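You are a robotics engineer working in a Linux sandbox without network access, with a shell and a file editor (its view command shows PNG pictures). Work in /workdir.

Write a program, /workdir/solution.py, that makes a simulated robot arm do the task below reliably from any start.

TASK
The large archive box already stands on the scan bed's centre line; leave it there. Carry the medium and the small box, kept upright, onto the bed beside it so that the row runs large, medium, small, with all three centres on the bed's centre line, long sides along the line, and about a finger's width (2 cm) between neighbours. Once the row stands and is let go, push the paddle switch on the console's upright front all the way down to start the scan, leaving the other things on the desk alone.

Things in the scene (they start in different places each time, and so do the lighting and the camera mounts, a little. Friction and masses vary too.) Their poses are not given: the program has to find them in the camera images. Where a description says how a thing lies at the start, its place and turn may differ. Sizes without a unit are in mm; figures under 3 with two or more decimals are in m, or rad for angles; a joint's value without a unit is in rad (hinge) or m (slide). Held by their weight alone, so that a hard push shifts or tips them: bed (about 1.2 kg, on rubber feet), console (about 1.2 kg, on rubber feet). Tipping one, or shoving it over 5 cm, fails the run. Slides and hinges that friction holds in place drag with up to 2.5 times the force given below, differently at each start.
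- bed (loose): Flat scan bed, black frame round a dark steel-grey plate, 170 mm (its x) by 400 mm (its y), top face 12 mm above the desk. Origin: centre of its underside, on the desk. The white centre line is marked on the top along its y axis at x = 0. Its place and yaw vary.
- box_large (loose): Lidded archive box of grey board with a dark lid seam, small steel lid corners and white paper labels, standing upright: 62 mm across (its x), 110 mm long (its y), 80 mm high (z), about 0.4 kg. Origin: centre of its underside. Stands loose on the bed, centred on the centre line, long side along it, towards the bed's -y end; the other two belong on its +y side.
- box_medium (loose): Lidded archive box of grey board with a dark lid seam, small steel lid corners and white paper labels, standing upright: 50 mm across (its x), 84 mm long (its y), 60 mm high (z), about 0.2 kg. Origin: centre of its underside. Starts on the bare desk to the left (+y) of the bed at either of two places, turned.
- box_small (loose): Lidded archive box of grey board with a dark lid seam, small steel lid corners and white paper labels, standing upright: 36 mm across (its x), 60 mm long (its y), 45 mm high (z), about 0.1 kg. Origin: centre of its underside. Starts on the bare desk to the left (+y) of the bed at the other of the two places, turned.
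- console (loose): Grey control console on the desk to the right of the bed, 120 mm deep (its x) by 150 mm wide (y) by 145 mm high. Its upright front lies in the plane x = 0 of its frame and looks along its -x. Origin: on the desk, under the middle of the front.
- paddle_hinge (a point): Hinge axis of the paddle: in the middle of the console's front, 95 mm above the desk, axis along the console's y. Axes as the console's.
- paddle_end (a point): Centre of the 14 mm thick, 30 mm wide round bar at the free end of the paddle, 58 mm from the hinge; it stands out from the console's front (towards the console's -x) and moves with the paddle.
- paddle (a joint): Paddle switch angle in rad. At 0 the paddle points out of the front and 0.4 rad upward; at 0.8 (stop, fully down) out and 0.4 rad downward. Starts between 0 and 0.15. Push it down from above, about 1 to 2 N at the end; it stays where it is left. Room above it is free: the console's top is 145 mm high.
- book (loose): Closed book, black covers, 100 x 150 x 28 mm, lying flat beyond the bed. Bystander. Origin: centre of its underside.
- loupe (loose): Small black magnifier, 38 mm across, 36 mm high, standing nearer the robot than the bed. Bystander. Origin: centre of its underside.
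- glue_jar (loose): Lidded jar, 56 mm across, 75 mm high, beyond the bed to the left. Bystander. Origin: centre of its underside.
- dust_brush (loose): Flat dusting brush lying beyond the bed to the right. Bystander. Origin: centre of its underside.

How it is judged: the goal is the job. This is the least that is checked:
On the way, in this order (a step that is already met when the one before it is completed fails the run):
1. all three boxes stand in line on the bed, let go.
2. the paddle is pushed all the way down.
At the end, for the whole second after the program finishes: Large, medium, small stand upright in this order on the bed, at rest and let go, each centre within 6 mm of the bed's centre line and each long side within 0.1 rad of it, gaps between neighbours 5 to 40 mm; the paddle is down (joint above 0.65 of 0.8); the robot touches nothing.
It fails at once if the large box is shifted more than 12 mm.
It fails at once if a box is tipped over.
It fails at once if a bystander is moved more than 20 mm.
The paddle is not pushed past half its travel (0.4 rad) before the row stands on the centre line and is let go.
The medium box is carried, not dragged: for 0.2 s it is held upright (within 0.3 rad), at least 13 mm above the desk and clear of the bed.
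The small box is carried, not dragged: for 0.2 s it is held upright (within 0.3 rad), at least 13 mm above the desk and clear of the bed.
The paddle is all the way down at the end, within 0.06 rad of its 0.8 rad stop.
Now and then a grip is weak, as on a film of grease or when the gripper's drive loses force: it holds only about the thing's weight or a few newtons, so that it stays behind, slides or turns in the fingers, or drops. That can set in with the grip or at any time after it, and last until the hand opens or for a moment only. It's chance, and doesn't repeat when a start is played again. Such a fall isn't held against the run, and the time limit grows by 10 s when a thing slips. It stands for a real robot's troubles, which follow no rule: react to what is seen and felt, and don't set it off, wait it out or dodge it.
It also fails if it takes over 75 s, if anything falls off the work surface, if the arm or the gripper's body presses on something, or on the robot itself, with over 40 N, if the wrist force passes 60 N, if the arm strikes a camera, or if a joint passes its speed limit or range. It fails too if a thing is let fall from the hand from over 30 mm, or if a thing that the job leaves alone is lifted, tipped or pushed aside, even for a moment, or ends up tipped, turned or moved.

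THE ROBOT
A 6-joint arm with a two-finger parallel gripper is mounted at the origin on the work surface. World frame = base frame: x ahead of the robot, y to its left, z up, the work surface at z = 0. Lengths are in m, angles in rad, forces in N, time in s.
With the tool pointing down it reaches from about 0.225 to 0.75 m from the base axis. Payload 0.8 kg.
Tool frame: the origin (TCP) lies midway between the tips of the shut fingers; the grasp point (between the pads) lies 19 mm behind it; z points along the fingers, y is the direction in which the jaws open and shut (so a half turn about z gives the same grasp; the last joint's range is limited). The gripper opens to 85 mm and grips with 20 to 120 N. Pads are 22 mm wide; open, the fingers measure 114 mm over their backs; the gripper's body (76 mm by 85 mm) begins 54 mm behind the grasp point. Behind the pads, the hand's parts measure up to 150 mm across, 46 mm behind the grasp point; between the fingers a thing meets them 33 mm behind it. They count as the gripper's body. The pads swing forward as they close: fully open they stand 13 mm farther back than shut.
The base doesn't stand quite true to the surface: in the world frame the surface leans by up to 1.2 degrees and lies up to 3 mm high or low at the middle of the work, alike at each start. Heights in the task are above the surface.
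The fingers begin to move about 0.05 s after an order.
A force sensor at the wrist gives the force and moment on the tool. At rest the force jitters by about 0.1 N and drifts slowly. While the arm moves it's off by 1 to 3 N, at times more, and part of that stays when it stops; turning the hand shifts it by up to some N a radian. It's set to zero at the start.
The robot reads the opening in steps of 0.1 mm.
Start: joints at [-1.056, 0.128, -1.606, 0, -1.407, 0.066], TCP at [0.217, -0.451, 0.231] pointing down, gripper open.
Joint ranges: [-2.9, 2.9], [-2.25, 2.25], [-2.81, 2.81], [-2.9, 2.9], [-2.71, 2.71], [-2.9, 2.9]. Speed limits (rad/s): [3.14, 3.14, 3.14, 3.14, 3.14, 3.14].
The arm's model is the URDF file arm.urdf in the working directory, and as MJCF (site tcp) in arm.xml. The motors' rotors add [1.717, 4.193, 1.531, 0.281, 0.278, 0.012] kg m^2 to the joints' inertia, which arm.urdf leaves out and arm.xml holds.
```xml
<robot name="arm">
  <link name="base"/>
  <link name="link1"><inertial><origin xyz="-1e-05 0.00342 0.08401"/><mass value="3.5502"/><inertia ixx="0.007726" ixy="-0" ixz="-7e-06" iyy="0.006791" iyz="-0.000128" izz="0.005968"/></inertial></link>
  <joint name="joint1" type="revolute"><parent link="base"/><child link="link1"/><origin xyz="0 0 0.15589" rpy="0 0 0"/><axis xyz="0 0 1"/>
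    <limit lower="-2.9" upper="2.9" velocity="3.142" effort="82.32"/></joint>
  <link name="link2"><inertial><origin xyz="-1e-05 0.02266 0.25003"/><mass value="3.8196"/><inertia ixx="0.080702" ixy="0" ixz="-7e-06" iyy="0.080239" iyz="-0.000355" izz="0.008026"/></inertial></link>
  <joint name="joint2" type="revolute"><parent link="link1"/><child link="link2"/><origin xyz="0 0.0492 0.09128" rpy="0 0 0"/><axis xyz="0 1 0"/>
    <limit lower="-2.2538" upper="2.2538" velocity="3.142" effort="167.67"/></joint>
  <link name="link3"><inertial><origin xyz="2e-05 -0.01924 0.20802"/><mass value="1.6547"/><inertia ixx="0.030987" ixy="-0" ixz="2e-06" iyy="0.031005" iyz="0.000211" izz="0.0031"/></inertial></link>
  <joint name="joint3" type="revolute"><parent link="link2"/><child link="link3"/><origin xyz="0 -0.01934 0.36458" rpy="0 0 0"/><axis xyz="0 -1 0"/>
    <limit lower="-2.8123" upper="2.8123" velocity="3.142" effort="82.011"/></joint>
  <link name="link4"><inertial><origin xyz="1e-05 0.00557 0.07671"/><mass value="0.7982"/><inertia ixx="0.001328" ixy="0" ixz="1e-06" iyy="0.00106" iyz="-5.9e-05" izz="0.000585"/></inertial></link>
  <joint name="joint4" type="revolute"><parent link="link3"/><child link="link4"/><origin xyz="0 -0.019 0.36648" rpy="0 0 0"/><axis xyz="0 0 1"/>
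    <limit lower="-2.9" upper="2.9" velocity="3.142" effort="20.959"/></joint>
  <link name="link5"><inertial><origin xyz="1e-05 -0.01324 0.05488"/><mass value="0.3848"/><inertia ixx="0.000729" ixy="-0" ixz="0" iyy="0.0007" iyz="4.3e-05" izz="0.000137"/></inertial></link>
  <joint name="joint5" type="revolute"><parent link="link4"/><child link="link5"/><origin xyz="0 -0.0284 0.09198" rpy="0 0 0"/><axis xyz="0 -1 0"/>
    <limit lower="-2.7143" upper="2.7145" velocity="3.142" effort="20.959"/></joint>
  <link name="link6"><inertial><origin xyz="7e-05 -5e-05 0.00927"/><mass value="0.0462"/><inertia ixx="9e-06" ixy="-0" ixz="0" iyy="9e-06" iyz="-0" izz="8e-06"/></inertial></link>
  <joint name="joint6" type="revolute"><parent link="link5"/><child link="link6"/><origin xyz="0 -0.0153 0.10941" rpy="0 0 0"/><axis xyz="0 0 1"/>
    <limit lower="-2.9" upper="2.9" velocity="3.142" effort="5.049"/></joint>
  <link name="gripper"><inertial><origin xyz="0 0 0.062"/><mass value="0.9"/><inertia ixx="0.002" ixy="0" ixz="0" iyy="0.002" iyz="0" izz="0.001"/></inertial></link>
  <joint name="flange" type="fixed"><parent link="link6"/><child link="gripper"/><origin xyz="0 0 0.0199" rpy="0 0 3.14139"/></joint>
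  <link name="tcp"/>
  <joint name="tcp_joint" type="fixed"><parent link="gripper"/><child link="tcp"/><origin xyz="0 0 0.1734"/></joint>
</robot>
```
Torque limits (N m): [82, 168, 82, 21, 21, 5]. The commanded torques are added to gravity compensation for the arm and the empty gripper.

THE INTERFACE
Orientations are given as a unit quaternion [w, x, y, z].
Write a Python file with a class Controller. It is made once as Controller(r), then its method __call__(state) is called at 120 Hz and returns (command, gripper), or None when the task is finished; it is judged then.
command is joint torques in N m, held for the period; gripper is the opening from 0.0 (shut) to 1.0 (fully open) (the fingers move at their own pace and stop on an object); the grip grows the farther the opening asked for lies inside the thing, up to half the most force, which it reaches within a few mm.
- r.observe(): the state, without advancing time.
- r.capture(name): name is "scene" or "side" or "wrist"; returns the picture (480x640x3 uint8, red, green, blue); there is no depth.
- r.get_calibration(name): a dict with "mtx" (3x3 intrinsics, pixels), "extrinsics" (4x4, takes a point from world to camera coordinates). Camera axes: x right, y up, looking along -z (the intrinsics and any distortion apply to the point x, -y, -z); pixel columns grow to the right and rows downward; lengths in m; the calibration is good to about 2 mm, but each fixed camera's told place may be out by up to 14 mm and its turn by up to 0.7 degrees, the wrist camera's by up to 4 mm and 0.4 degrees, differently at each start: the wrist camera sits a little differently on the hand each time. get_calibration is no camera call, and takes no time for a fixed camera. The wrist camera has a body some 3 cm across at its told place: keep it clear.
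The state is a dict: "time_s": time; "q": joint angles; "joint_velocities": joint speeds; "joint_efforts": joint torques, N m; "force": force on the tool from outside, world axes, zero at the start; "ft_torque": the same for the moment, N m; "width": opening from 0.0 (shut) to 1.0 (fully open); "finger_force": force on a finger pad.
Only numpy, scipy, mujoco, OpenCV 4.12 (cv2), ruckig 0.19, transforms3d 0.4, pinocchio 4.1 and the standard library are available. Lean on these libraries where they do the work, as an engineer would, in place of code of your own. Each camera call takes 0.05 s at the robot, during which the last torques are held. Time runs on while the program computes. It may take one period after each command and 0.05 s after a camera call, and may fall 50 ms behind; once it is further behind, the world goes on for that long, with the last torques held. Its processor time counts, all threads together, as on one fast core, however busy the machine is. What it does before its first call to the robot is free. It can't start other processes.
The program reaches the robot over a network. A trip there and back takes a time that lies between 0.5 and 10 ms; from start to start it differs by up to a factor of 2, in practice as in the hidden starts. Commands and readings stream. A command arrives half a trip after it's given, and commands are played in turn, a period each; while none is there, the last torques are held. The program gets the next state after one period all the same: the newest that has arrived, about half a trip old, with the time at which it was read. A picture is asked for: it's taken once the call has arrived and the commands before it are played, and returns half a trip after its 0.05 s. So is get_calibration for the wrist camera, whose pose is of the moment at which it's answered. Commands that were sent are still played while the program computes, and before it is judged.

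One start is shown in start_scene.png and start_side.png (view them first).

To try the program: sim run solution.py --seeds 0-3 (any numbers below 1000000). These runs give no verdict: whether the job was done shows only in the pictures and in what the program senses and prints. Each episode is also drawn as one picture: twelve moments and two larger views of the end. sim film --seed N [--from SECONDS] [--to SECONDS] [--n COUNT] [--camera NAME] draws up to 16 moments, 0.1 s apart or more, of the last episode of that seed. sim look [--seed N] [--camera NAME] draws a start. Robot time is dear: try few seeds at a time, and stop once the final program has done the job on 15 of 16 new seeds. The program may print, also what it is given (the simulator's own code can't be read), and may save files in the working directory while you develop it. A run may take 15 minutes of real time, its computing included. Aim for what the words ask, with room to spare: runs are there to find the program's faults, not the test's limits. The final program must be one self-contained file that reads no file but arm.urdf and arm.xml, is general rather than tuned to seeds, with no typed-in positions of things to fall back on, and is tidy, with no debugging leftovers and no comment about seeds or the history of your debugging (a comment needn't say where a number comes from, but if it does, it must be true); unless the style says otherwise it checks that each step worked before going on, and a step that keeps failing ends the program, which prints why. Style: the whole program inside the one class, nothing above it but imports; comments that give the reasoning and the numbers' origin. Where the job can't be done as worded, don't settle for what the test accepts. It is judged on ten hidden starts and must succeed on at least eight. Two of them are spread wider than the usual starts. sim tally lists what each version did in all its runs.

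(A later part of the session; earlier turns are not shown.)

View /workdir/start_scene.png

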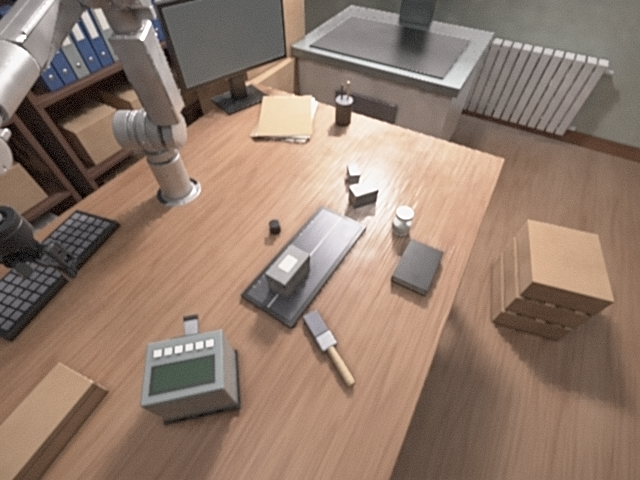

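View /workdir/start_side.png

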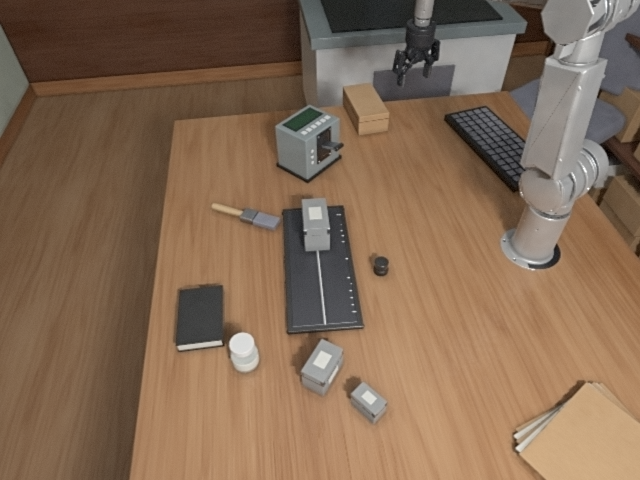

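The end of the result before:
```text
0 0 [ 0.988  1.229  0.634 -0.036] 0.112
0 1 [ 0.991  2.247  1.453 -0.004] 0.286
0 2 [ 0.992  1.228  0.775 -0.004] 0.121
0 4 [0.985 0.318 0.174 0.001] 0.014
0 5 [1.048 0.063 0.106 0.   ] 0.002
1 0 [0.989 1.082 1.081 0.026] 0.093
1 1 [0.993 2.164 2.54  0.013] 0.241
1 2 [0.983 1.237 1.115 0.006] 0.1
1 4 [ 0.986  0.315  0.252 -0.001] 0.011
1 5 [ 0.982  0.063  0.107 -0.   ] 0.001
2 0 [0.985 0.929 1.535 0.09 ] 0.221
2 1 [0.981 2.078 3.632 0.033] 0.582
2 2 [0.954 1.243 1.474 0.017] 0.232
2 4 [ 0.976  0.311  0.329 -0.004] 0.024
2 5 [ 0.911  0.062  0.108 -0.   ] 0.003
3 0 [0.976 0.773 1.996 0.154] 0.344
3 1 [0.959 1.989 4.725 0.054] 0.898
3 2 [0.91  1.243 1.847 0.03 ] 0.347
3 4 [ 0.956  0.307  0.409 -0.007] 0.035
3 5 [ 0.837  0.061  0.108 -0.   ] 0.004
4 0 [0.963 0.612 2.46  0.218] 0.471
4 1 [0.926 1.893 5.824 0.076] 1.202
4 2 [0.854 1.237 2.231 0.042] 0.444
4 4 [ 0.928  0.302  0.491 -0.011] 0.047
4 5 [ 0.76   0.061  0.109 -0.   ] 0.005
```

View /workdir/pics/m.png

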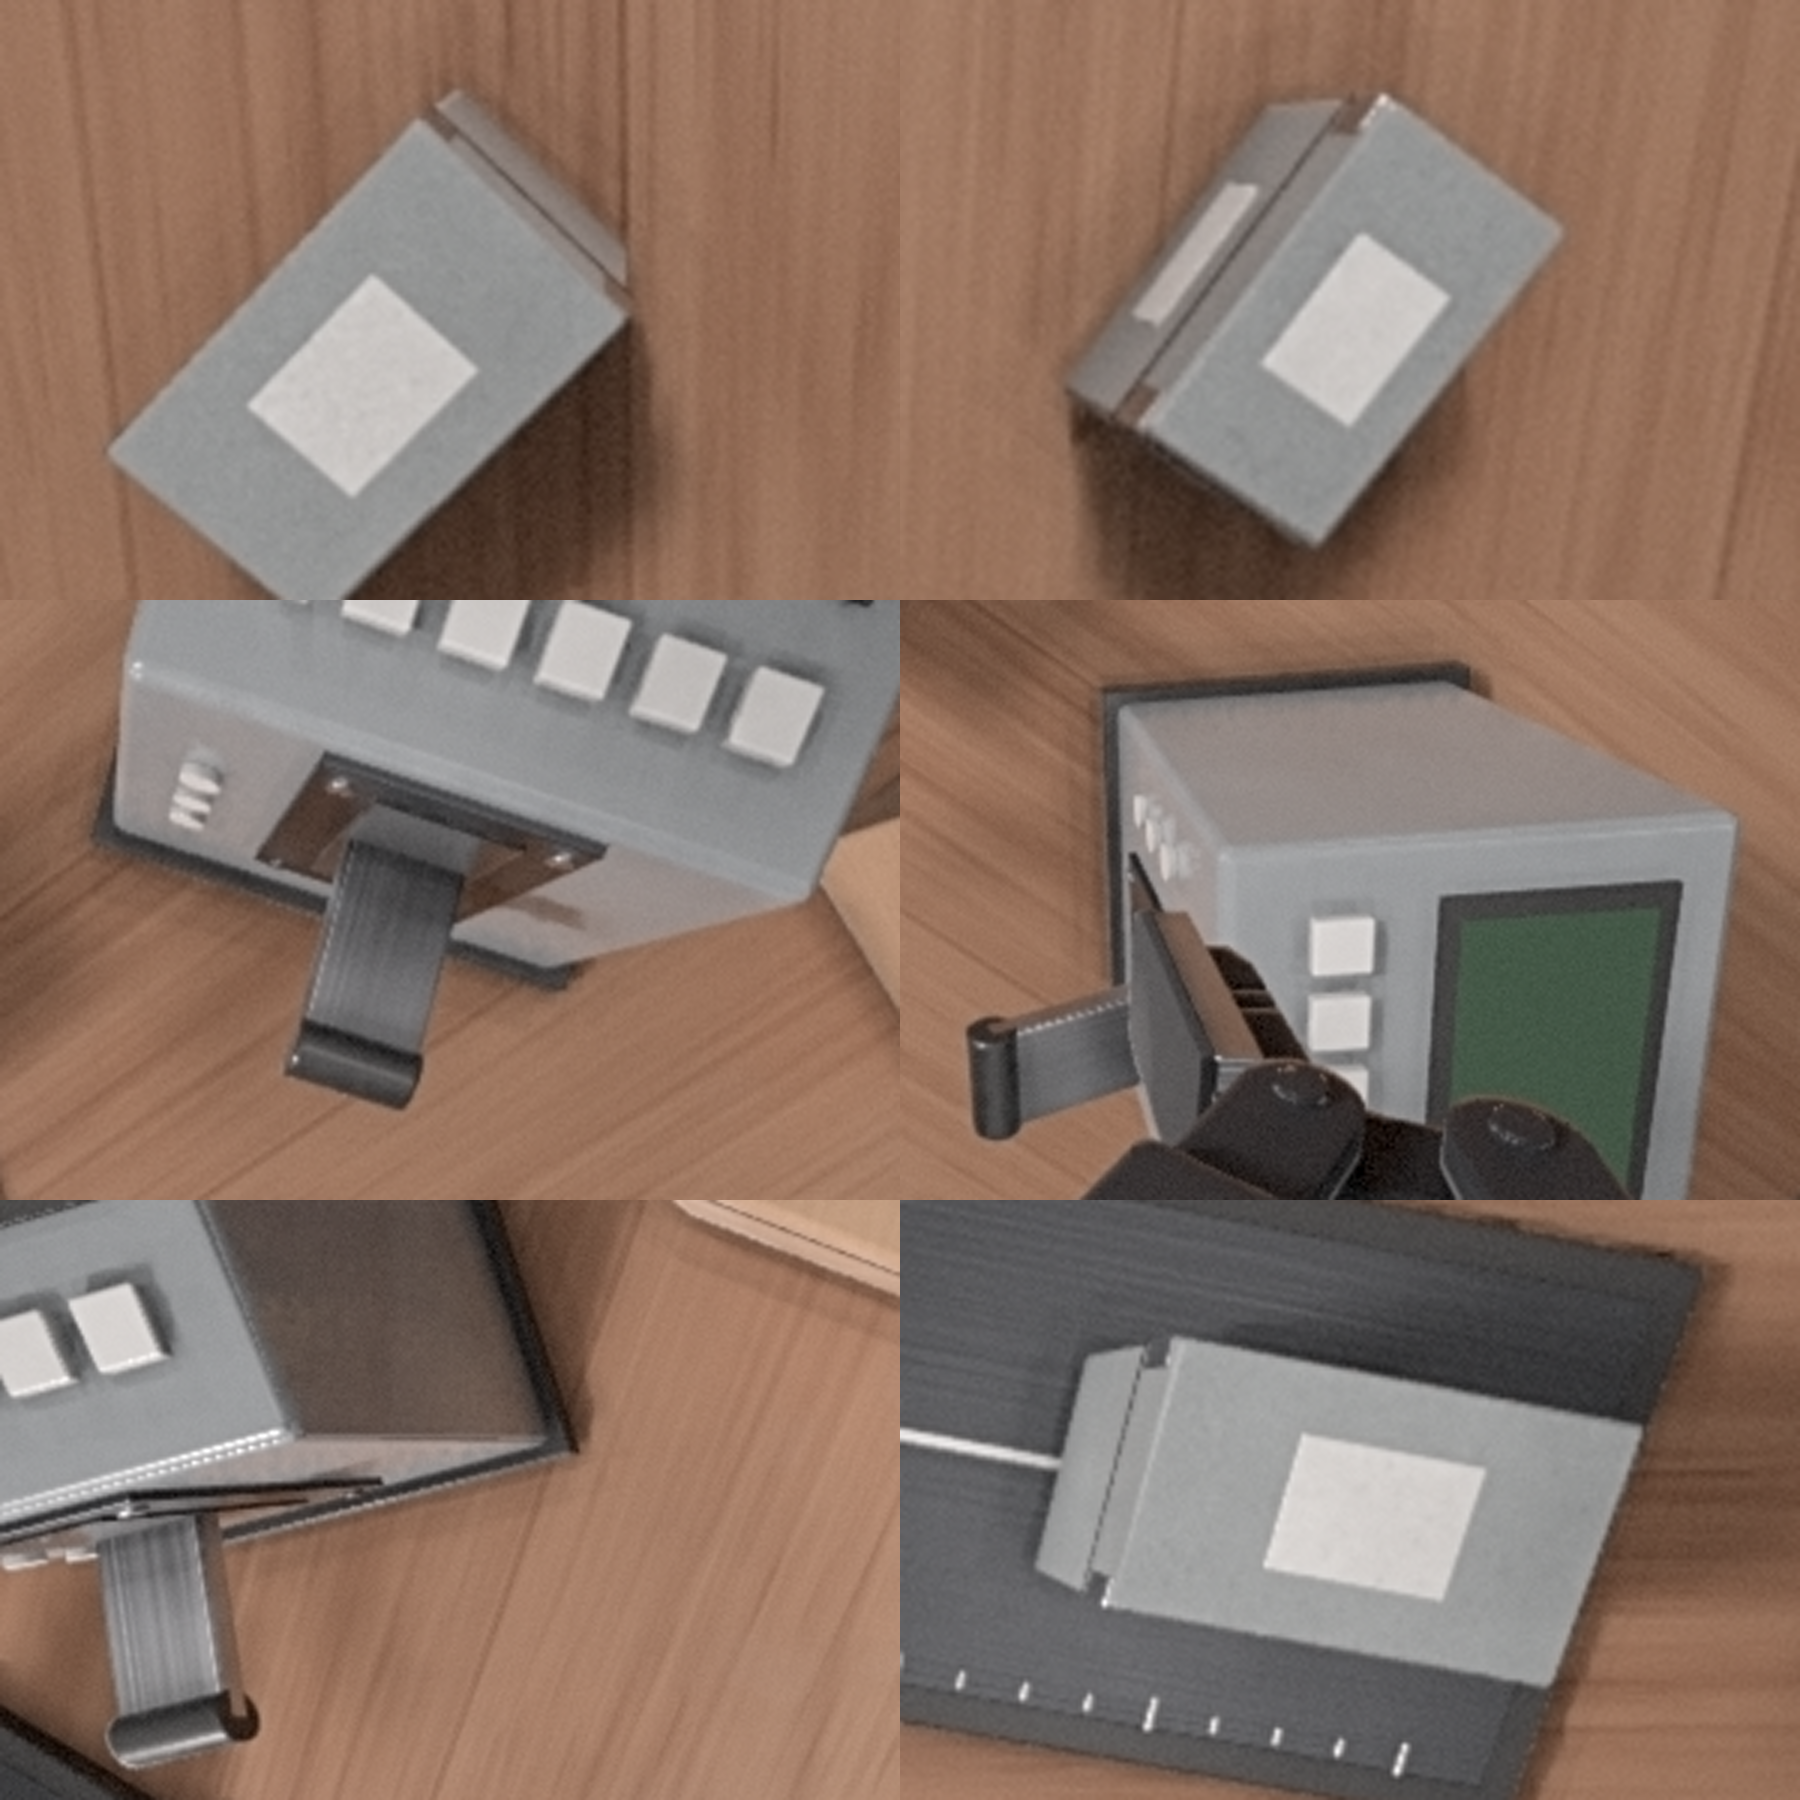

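```bash
cd /workdir; cat > dev/util.py <<'E'
import pickle,numpy as np,cv2
np.set_printoptions(precision=4,suppress=True,linewidth=160)
def P(v): return v['cal']['mtx']@np.diag([1,-1,-1.])@v['cal']['extrinsics'][:3]
def ortho(v,z,x0,y0,x1,y1,res,grid=.05):
    A=np.array([[res,0,x0],[0,-res,y1],[0,0,z],[0,0,1]])
    im=cv2.warpPerspective(v['im'][:,:,::-1],P(v)@A,(round((x1-x0)/res),round((y1-y0)/res)),flags=cv2.WARP_INVERSE_MAP|cv2.INTER_CUBIC)
    for x in np.arange(np.ceil(x0/grid)*grid,x1,grid):
        for y in np.arange(np.ceil(y0/grid)*grid,y1,grid): cv2.circle(im,(round((x-x0)/res),round((y1-y)/res)),2,(0,0,255),-1)
    return im
E
python -c "
import sys; sys.path.insert(0,'dev')
from util import *
L,V=pickle.load(open('data/sv0.pkl','rb'))
a=np.hstack([ortho(V[i],.145,.35,-.55,.65,-.25,.0005) for i in (1,3,4)])
b=np.hstack([ortho(V[i],.012,0,-.6,1.0,.7,1/600) for i in (0,1,7)])
cv2.imwrite('pics/m.png',np.vstack([a,b]))
"
```

View /workdir/pics/m.png

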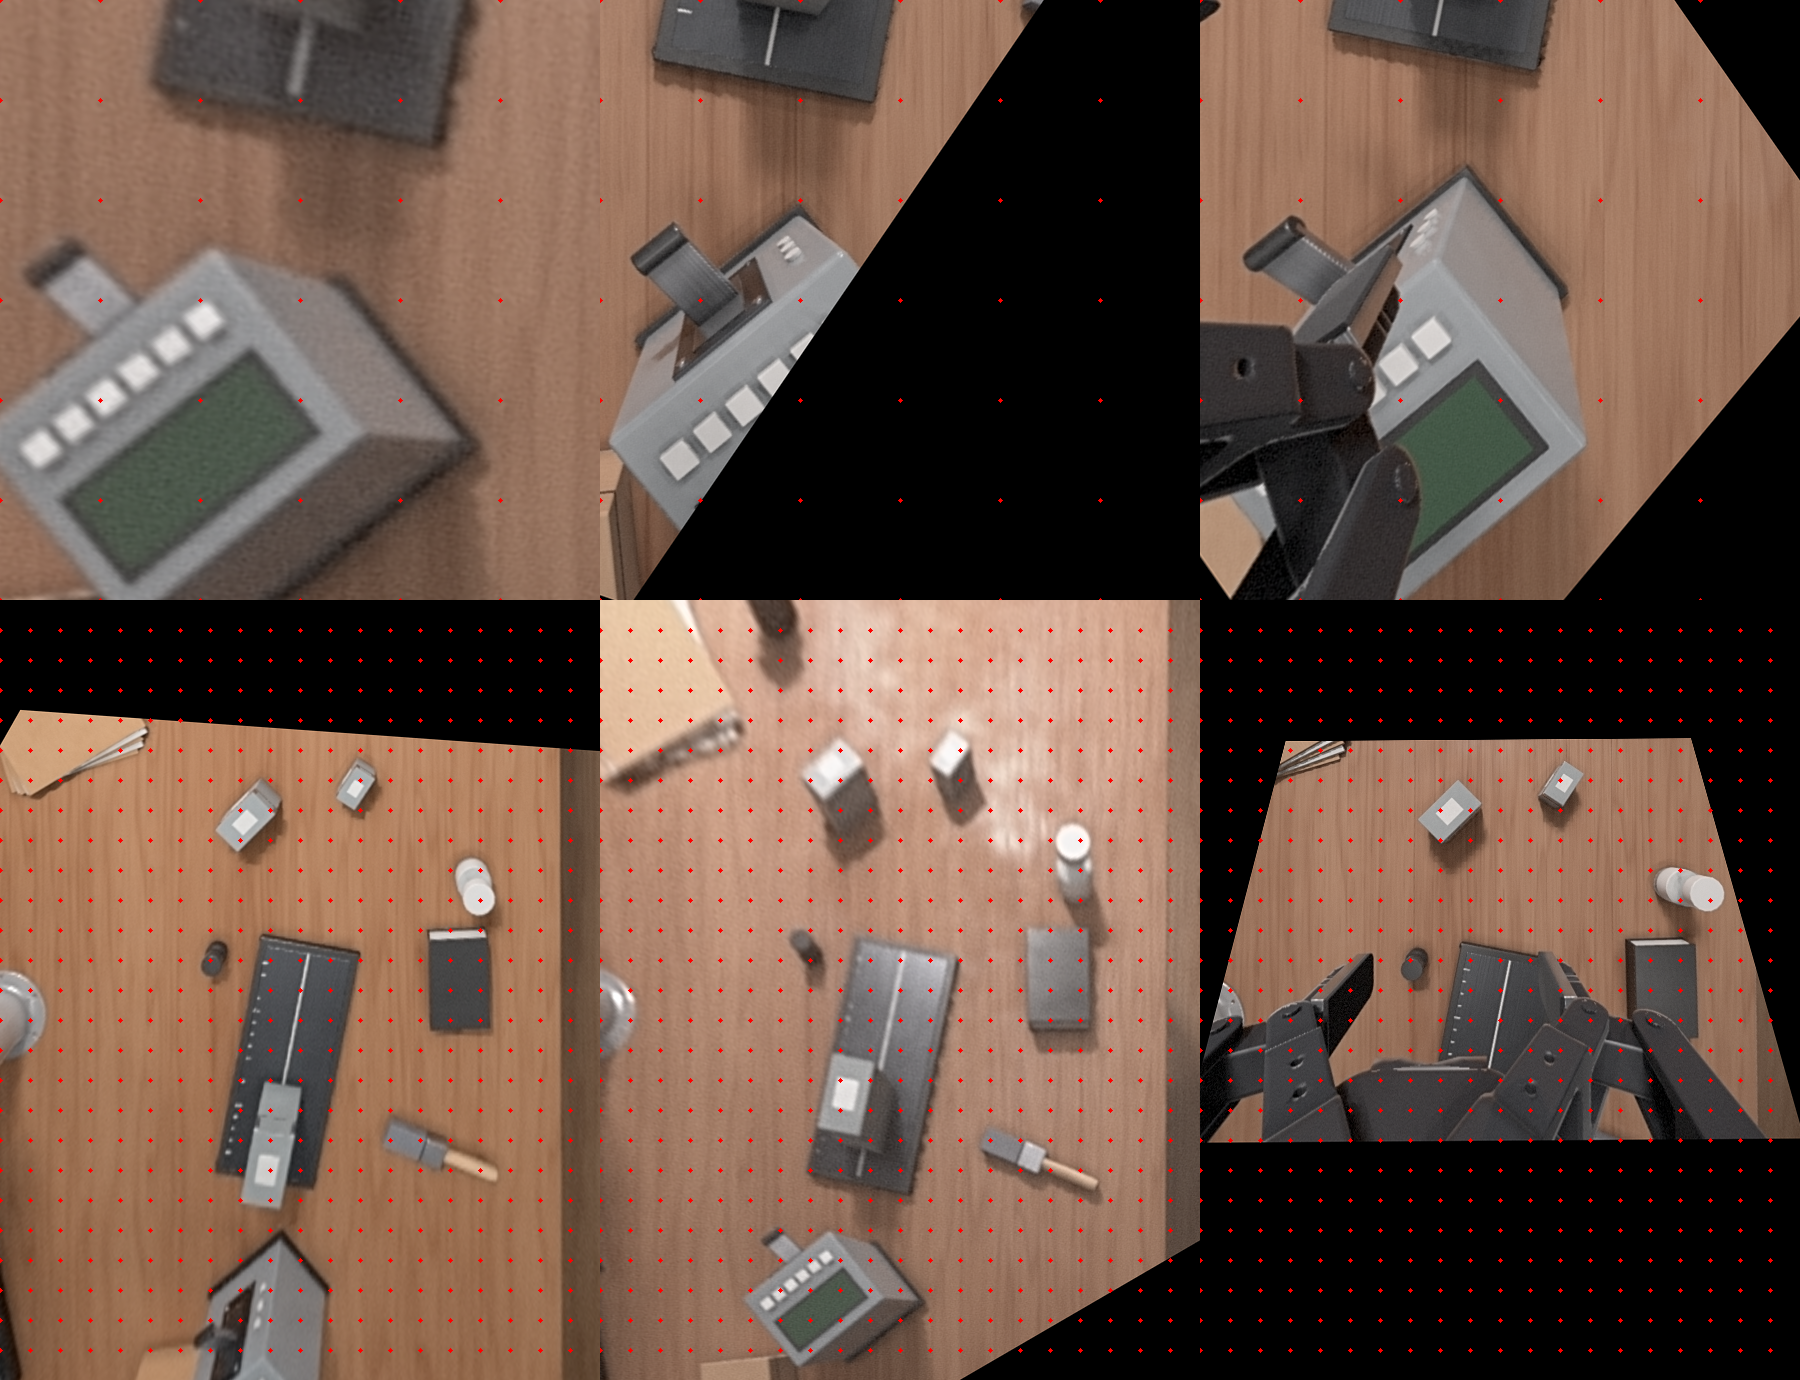

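```bash
cd /workdir; cat > dev/vis.py <<'E'
from types import SimpleNamespace
import cv2, numpy as np
from scipy.optimize import least_squares
from scipy.spatial.transform import Rotation
class Vis:
    SIZE = {"bed": (0.170, 0.400, 0.012), "large": (0.062, 0.110, 0.080), "medium": (0.050, 0.084, 0.060),
            "small": (0.036, 0.060, 0.045), "console": (0.120, 0.150, 0.145)}
    def __init__(self):
        self.mount=np.zeros(6); self.desk=np.zeros(6); self.pose={}
        self.build()
    def build(self,lab=(.55,.40),line=(.004,.37),bez=(.078,.056,.122),btn=(.028,.013,.021,.003)):
        self.marks={}
        for n in ('large','medium','small'):
            w,l,h=self.SIZE[n]
            self.marks[n]=[(0,0,h,w,l,0),(0,0,h,lab[0]*w,lab[1]*l,1)]
        self.marks['bed']=[(0,0,.012,.17,.4,0),(0,0,.012,line[0],line[1],1)]
        self.marks['console']=[(.06,0,.145,.12,.15,0),(bez[0],0,.145,bez[1],bez[2],-1)]+[(btn[0],btn[2]*(k-2.5),.145+btn[3],btn[1],btn[1],1) for k in range(6)]
        self.edges={n:self.sample(m) for n,m in self.marks.items()}
    @staticmethod
    def sample(marks):
        rows=[]
        for cx,cy,z,w,l,sh in marks:
            for normal,reach,length in (((1,0),w,l),((-1,0),w,l),((0,1),l,w),((0,-1),l,w)):
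                n=np.array([*normal,0.]); t=np.array([-n[1],n[0],0]); half=length/2-.003
                if half<=0: continue
                for s in np.linspace(-half,half,int(np.clip(length/.004,3,30))):
                    rows.append([*(np.array([cx,cy,z])+n*reach/2+s*t),*n,sh])
        return np.array(rows)
    @staticmethod
    def frame(p):
        T=np.eye(4); T[:3,3]=p[:3]; T[:3,:3]=Rotation.from_euler('xyz',p[3:]).as_matrix(); return T
    def mkview(self,v):
        K=v['cal']['mtx']; E=np.diag([1,-1,-1,1.])@v['cal']['extrinsics']; wr=v['name']=='wrist'
        return SimpleNamespace(img=cv2.GaussianBlur(v['im'].astype(np.float32),(0,0),.7),K=K,E=E,wrist=wr,rows=288 if wr else 480)
    def camera(self,view):
        return (self.frame(self.mount) if view.wrist else np.eye(4))@view.E@self.frame(self.desk)
    @staticmethod
    def project(K,T,pts):
        p=(pts@T[:3,:3].T+T[:3,3])@K.T
        return p[:,:2]/p[:,2:]
    def rectify(self,view,img,origin,yaw,res,n,**kw):
        c,s=res*np.cos(yaw),res*np.sin(yaw); m=(n-1)/2
        A=np.array([[c,-s,origin[0]-m*(c-s)],[s,c,origin[1]-m*(s+c)],[0,0,origin[2]],[0,0,1]])
        return cv2.warpPerspective(img[:view.rows],view.K@self.camera(view)[:3]@A,(n,n),flags=cv2.WARP_INVERSE_MAP|cv2.INTER_LINEAR,**kw),A
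    def search(self,view,name,centre,radius,base,yaws,res):
        marks=self.marks[name]; pad=int(max(max(abs(m[0])+m[3]/2,abs(m[1])+m[4]/2) for m in marks)/res)+2
        span=2*int(radius/res)+1; n=span+2*pad; z=base+self.SIZE[name][2]
        logim=np.log(view.img+20)
        best=(-1,None)
        for yaw in yaws:
            top,A=self.rectify(view,logim,(*centre,z),yaw,res,n,borderValue=(np.nan,)*3)
            top=cv2.GaussianBlur(top,(0,0),.8)
            g=[cv2.patchNaNs(cv2.Sobel(top,cv2.CV_32F,1-a,a,scale=1/8),0) for a in (0,1)]
            ones=np.full((1,3),1/3,np.float32)
            lum=[cv2.transform(x,ones) for x in g]; mag=[cv2.sqrt(cv2.transform(x*x,ones)) for x in g]
            norm=1/(cv2.magnitude(*mag)+.02)
            sums={}
            for a in (0,1):
                sums[a,True]=cv2.integral(lum[a]*norm,sdepth=cv2.CV_32F); sums[a,False]=cv2.integral((mag[a]-mag[1-a])*norm,sdepth=cv2.CV_32F)
            score={True:0,False:0}; tot={True:0,False:0}
            for cx,cy,_,w,l,sh in marks:
                x0,x1,y0,y1=[pad+round(v/res) for v in (cx-w/2,cx+w/2,cy-l/2,cy+l/2)]
                if x0==x1: x0,x1=x0-1,x1+1
                for a,sign,(u0,u1,v0,v1) in ((0,1,(x0,x0,y0,y1)),(0,-1,(x1,x1,y0,y1)),(1,1,(x0,x1,y0,y0)),(1,-1,(x0,x1,y1,y1))):
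                    I=sums[a,sh!=0]; at=lambda v,u:I[v:v+span,u:u+span]
                    score[sh!=0]=score[sh!=0]+(sign*sh or 1)*(at(v1+1,u1+1)-at(v0,u1+1)-at(v1+1,u0)+at(v0,u0)); tot[sh!=0]+=u1-u0+v1-v0+1
            _,val,_,(u,v)=cv2.minMaxLoc((score[True]/tot[True]+score[False]/tot[False])/2)
            if val>best[0]: best=(val,np.array([*(A@[u+pad,v+pad,1])[:2],base,0,0,yaw]))
        return best
    def match(self,view,name,T,reach):
        e=self.edges[name]; eye=np.linalg.inv(T)[:3,3]
        uv=self.project(view.K,T,e[:,:3]); t=self.project(view.K,T,e[:,:3]+1e-3*np.cross([0,0,1],e[:,3:6]))-uv
        nrm=np.c_[t[:,1],-t[:,0]]/np.linalg.norm(t,axis=1,keepdims=True)
        nrm*=np.sign(np.sum(nrm*(self.project(view.K,T,e[:,:3]+1e-3*e[:,3:6])-uv),1))[:,None]
        ok=((e[:,6]!=0)|(np.sum((eye-e[:,:3])*e[:,3:6],1)<0))&(uv>4).all(1)&(uv<[636,view.rows-2]).all(1)
        if ok.sum()<3: return np.zeros((0,3)),np.zeros((0,2)),np.zeros((0,2)),0
        e,uv,nrm=e[ok],uv[ok],nrm[ok]
        s=np.arange(-reach-1,reach+1.1,.5); xy=(uv[:,None]+s[:,None]*nrm[:,None]).astype(np.float32)
        prof=cv2.remap(view.img,xy,None,cv2.INTER_LINEAR,borderMode=cv2.BORDER_REPLICATE)
        d=prof[:,:-2]-prof[:,2:]
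        resp=np.where(e[:,6:]==0,np.sqrt((d*d).mean(2)),e[:,6:]*d.mean(2))
        k=resp[:,1:-1].argmax(1)+1; i=np.arange(len(k)); a,b,c=resp[i,k-1],resp[i,k],resp[i,k+1]
        good=(b>5)&(b>=a)&(b>=c)
        off=s[k+1]+.25*(a-c)/np.minimum(a-2*b+c,-1e-6)
        return e[good,:3],(uv+off[:,None]*nrm)[good],nrm[good],len(e)
    def fit(self,views,names,slack,calibrate=False,reaches=(6,3,2),extra=None):
        blocks=[self.pose[n] for n in names]; sig=[slack]*len(names)
        if calibrate:
            blocks+=[self.mount,self.desk]; sig+=[[.003]*3+[.005]*3,[0,0,.01,.015,.015,0]]
        x0=np.concatenate(blocks); sig=np.concatenate(sig); free=sig>0
        def put(z):
            x=x0.copy(); x[free]+=z*sig[free]
            for b,v in zip(blocks,x.reshape(-1,6)): b[:]=v
        z=np.zeros(free.sum())
        for reach in reaches:
            obs=[(v,n,*self.match(v,n,self.camera(v)@self.frame(self.pose[n]),reach)) for v in views for n in names]
            obs=[o for o in obs if o[5]>=10]
            def errors():
                F={n:self.frame(self.desk)@self.frame(self.pose[n]) for n in names}; M=self.frame(self.mount)
                return [np.sum((self.project(v.K,M@v.E@F[n],p)-uv)*nr,1) for v,n,p,uv,nr,_ in obs]
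            def resid(z):
                put(z); e=np.concatenate(errors())/.5
                return np.r_[.5*np.sign(e)*np.sqrt(np.log1p(e*e)),z]
            sol=least_squares(resid,z,method='lm',max_nfev=200,xtol=1e-4,ftol=1e-3); z=sol.x; put(z)
        self.obs=obs; self.err=errors(); self.sd=np.zeros(len(x0)); self.sd[free]=np.sqrt(np.diag(np.linalg.inv(sol.jac.T@sol.jac)))*sig[free]
        return [(n,o[5],round(float((np.abs(e)<1).sum()/o[5]),2),round(float(np.median(np.abs(e))) if len(e) else 0,2)) for o,e in zip(obs,self.err) for n in [o[1]]]
    def draw(self,view,k=2):
        im=cv2.resize(view.img[:,:,::-1].astype(np.uint8),None,fx=k,fy=k,interpolation=cv2.INTER_CUBIC)
        for n,p in self.pose.items():
            for u in self.project(view.K,self.camera(view)@self.frame(p),self.edges[n][:,:3]):
                if np.abs(u).max()<2000: cv2.circle(im,tuple(np.round(((u+.5)*k-.5)*16).astype(int)),14,(0,0,255),-1,cv2.LINE_AA,4)
        return im
E
cat > dev/t1.py <<'E'
import sys,time; sys.path.insert(0,'dev')
from util import *; from vis import *
cv2.setNumThreads(1)
L,V=pickle.load(open('data/sv0.pkl','rb')); s=Vis(); W=[s.mkview(v) for v in V]
def S(i,*a):
    t=time.time(); r=s.search(W[i],*a); print(i,a[0],r,round(time.time()-t,2)); return r[1]
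for i in (0,1):
    s.pose['bed']=S(i,'bed',(.5,0),.3,0,np.arange(-.8,.8,.03),.004)
    s.pose['console']=S(i,'console',(.45,-.35),.25,0,np.arange(-3.14,3.14,.1),.003)
s.pose['bed']=S(5,'bed',s.pose['bed'][:2],.04,0,s.pose['bed'][5]+np.arange(-.1,.1,.015),.002)
s.pose['large']=S(5,'large',s.pose['bed'][:2],.2,.012,s.pose['bed'][5]+np.arange(-.1,.1,.05),.002)
for n in ('medium','small'):
  for i in (5,0,7,8): s.pose[n]=S(i,n,(.48,.3),.28,0,np.arange(-1.57,1.57,.1),.002)
s.pose['console']=S(4,'console',s.pose['console'][:2],.04,0,s.pose['console'][5]+np.arange(-.2,.2,.03),.002)
t=time.time(); print(s.fit(W[2:11],list(s.pose),[.05,.05,0,0,0,.5],True,(10,6,3,2))); print(time.time()-t)
print(s.mount,s.desk,s.pose); print(s.sd.reshape(-1,6))
cv2.imwrite('pics/m.png',np.vstack([np.hstack([s.draw(W[i],3)[:900,450:1400] for i in r]) for r in ((3,5),(8,10))]))
pickle.dump((s.mount,s.desk,s.pose),open('data/fit0.pkl','wb'))
E
python dev/t1.py
```

View /workdir/pics/m.png

```text
0 bed (0.608580470085144, array([ 0.4771, -0.0729,  0.    ,  0.    ,  0.    , -0.2   ])) 0.55
0 console (0.566551148891449, array([ 0.4082, -0.4157,  0.    ,  0.    ,  0.    , -0.84  ])) 0.79
1 bed (0.4958493113517761, array([ 0.4676, -0.0791,  0.    ,  0.    ,  0.    , -0.2   ])) 0.46
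1 console (0.6423965692520142, array([ 0.393 , -0.4212,  0.    ,  0.    ,  0.    , -0.84  ])) 0.74
5 bed (0.3465834856033325, array([ 0.4821, -0.0779,  0.    ,  0.    ,  0.    , -0.195 ])) 0.09
5 large (0.7534253597259521, array([ 0.4671, -0.1647,  0.012 ,  0.    ,  0.    , -0.195 ])) 0.04
5 medium (0.16837246716022491, array([ 0.714, -0.016,  0.   ,  0.   ,  0.   ,  1.43 ])) 0.44
0 medium (0.651469349861145, array([ 0.4198,  0.3528,  0.    ,  0.    ,  0.    , -0.77  ])) 0.34
7 medium (0.7284235954284668, array([ 0.4227,  0.3444,  0.    ,  0.    ,  0.    , -0.77  ])) 0.39
8 medium (0.6035076379776001, array([ 0.4241,  0.3458,  0.    ,  0.    ,  0.    , -0.77  ])) 0.41
5 small (0.19993513822555542, array([ 0.7182, -0.0145,  0.    ,  0.    ,  0.    ,  1.43  ])) 0.33
0 small (0.6486092805862427, array([ 0.5941,  0.4003,  0.    ,  0.    ,  0.    , -0.57  ])) 0.33
7 small (0.677965521812439, array([ 0.5949,  0.3903,  0.    ,  0.    ,  0.    , -0.57  ])) 0.36
8 small (0.7195795774459839, array([ 0.596,  0.392,  0.   ,  0.   ,  0.   , -0.57 ])) 0.37
4 console (0.05423874035477638, array([ 0.4114, -0.4223,  0.    ,  0.    ,  0.    , -0.92  ])) 0.05
[('console', 33, 0.48, 0.38), ('bed', 92, 0.6, 0.35), ('console', 60, 0.52, 0.49), ('large', 107, 0.77, 0.45), ('bed', 102, 0.48, 0.61), ('large', 80, 0.72, 0.45), ('bed', 109, 0.4, 0.52), ('large', 122, 0.82, 0.17), ('bed', 103, 0.8, 0.34), ('medium', 73, 0.89, 0.17), ('small', 44, 0.86, 0.25), ('medium', 70, 0.66, 0.26), ('small', 44, 0.86, 0.2), ('bed', 87, 0.71, 0.39), ('bed', 180, 0.57, 0.35), ('large', 107, 0.72, 0.29)]
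0.5404527187347412
[ 0.0005  0.0015 -0.0001 -0.0025 -0.0046 -0.0029] [ 0.      0.      0.0054 -0.0126  0.0093  0.    ] {'bed': array([ 0.4815, -0.0812,  0.    ,  0.    ,  0.    , -0.1927]), 'console': array([ 0.412 , -0.4224,  0.    ,  0.    ,  0.    , -0.8614]), 'large': array([ 0.4648, -0.1678,  0.012 ,  0.    ,  0.    , -0.1924]), 'medium': array([ 0.423 ,  0.3468,  0.    ,  0.    ,  0.    , -0.7886]), 'small': array([ 0.598 ,  0.3921,  0.    ,  0.    ,  0.    , -0.5839])}
[[0.0001 0.0002 0.     0.     0.     0.0007]
 [0.0006 0.0002 0.     0.     0.     0.0058]
 [0.0003 0.0001 0.     0.     0.     0.0022]
 [0.0002 0.0002 0.     0.     0.     0.0048]
 [0.0003 0.0002 0.     0.     0.     0.0095]
 [0.0004 0.0009 0.0028 0.0011 0.001  0.0005]
 [0.     0.     0.0032 0.0008 0.0033 0.    ]]
```

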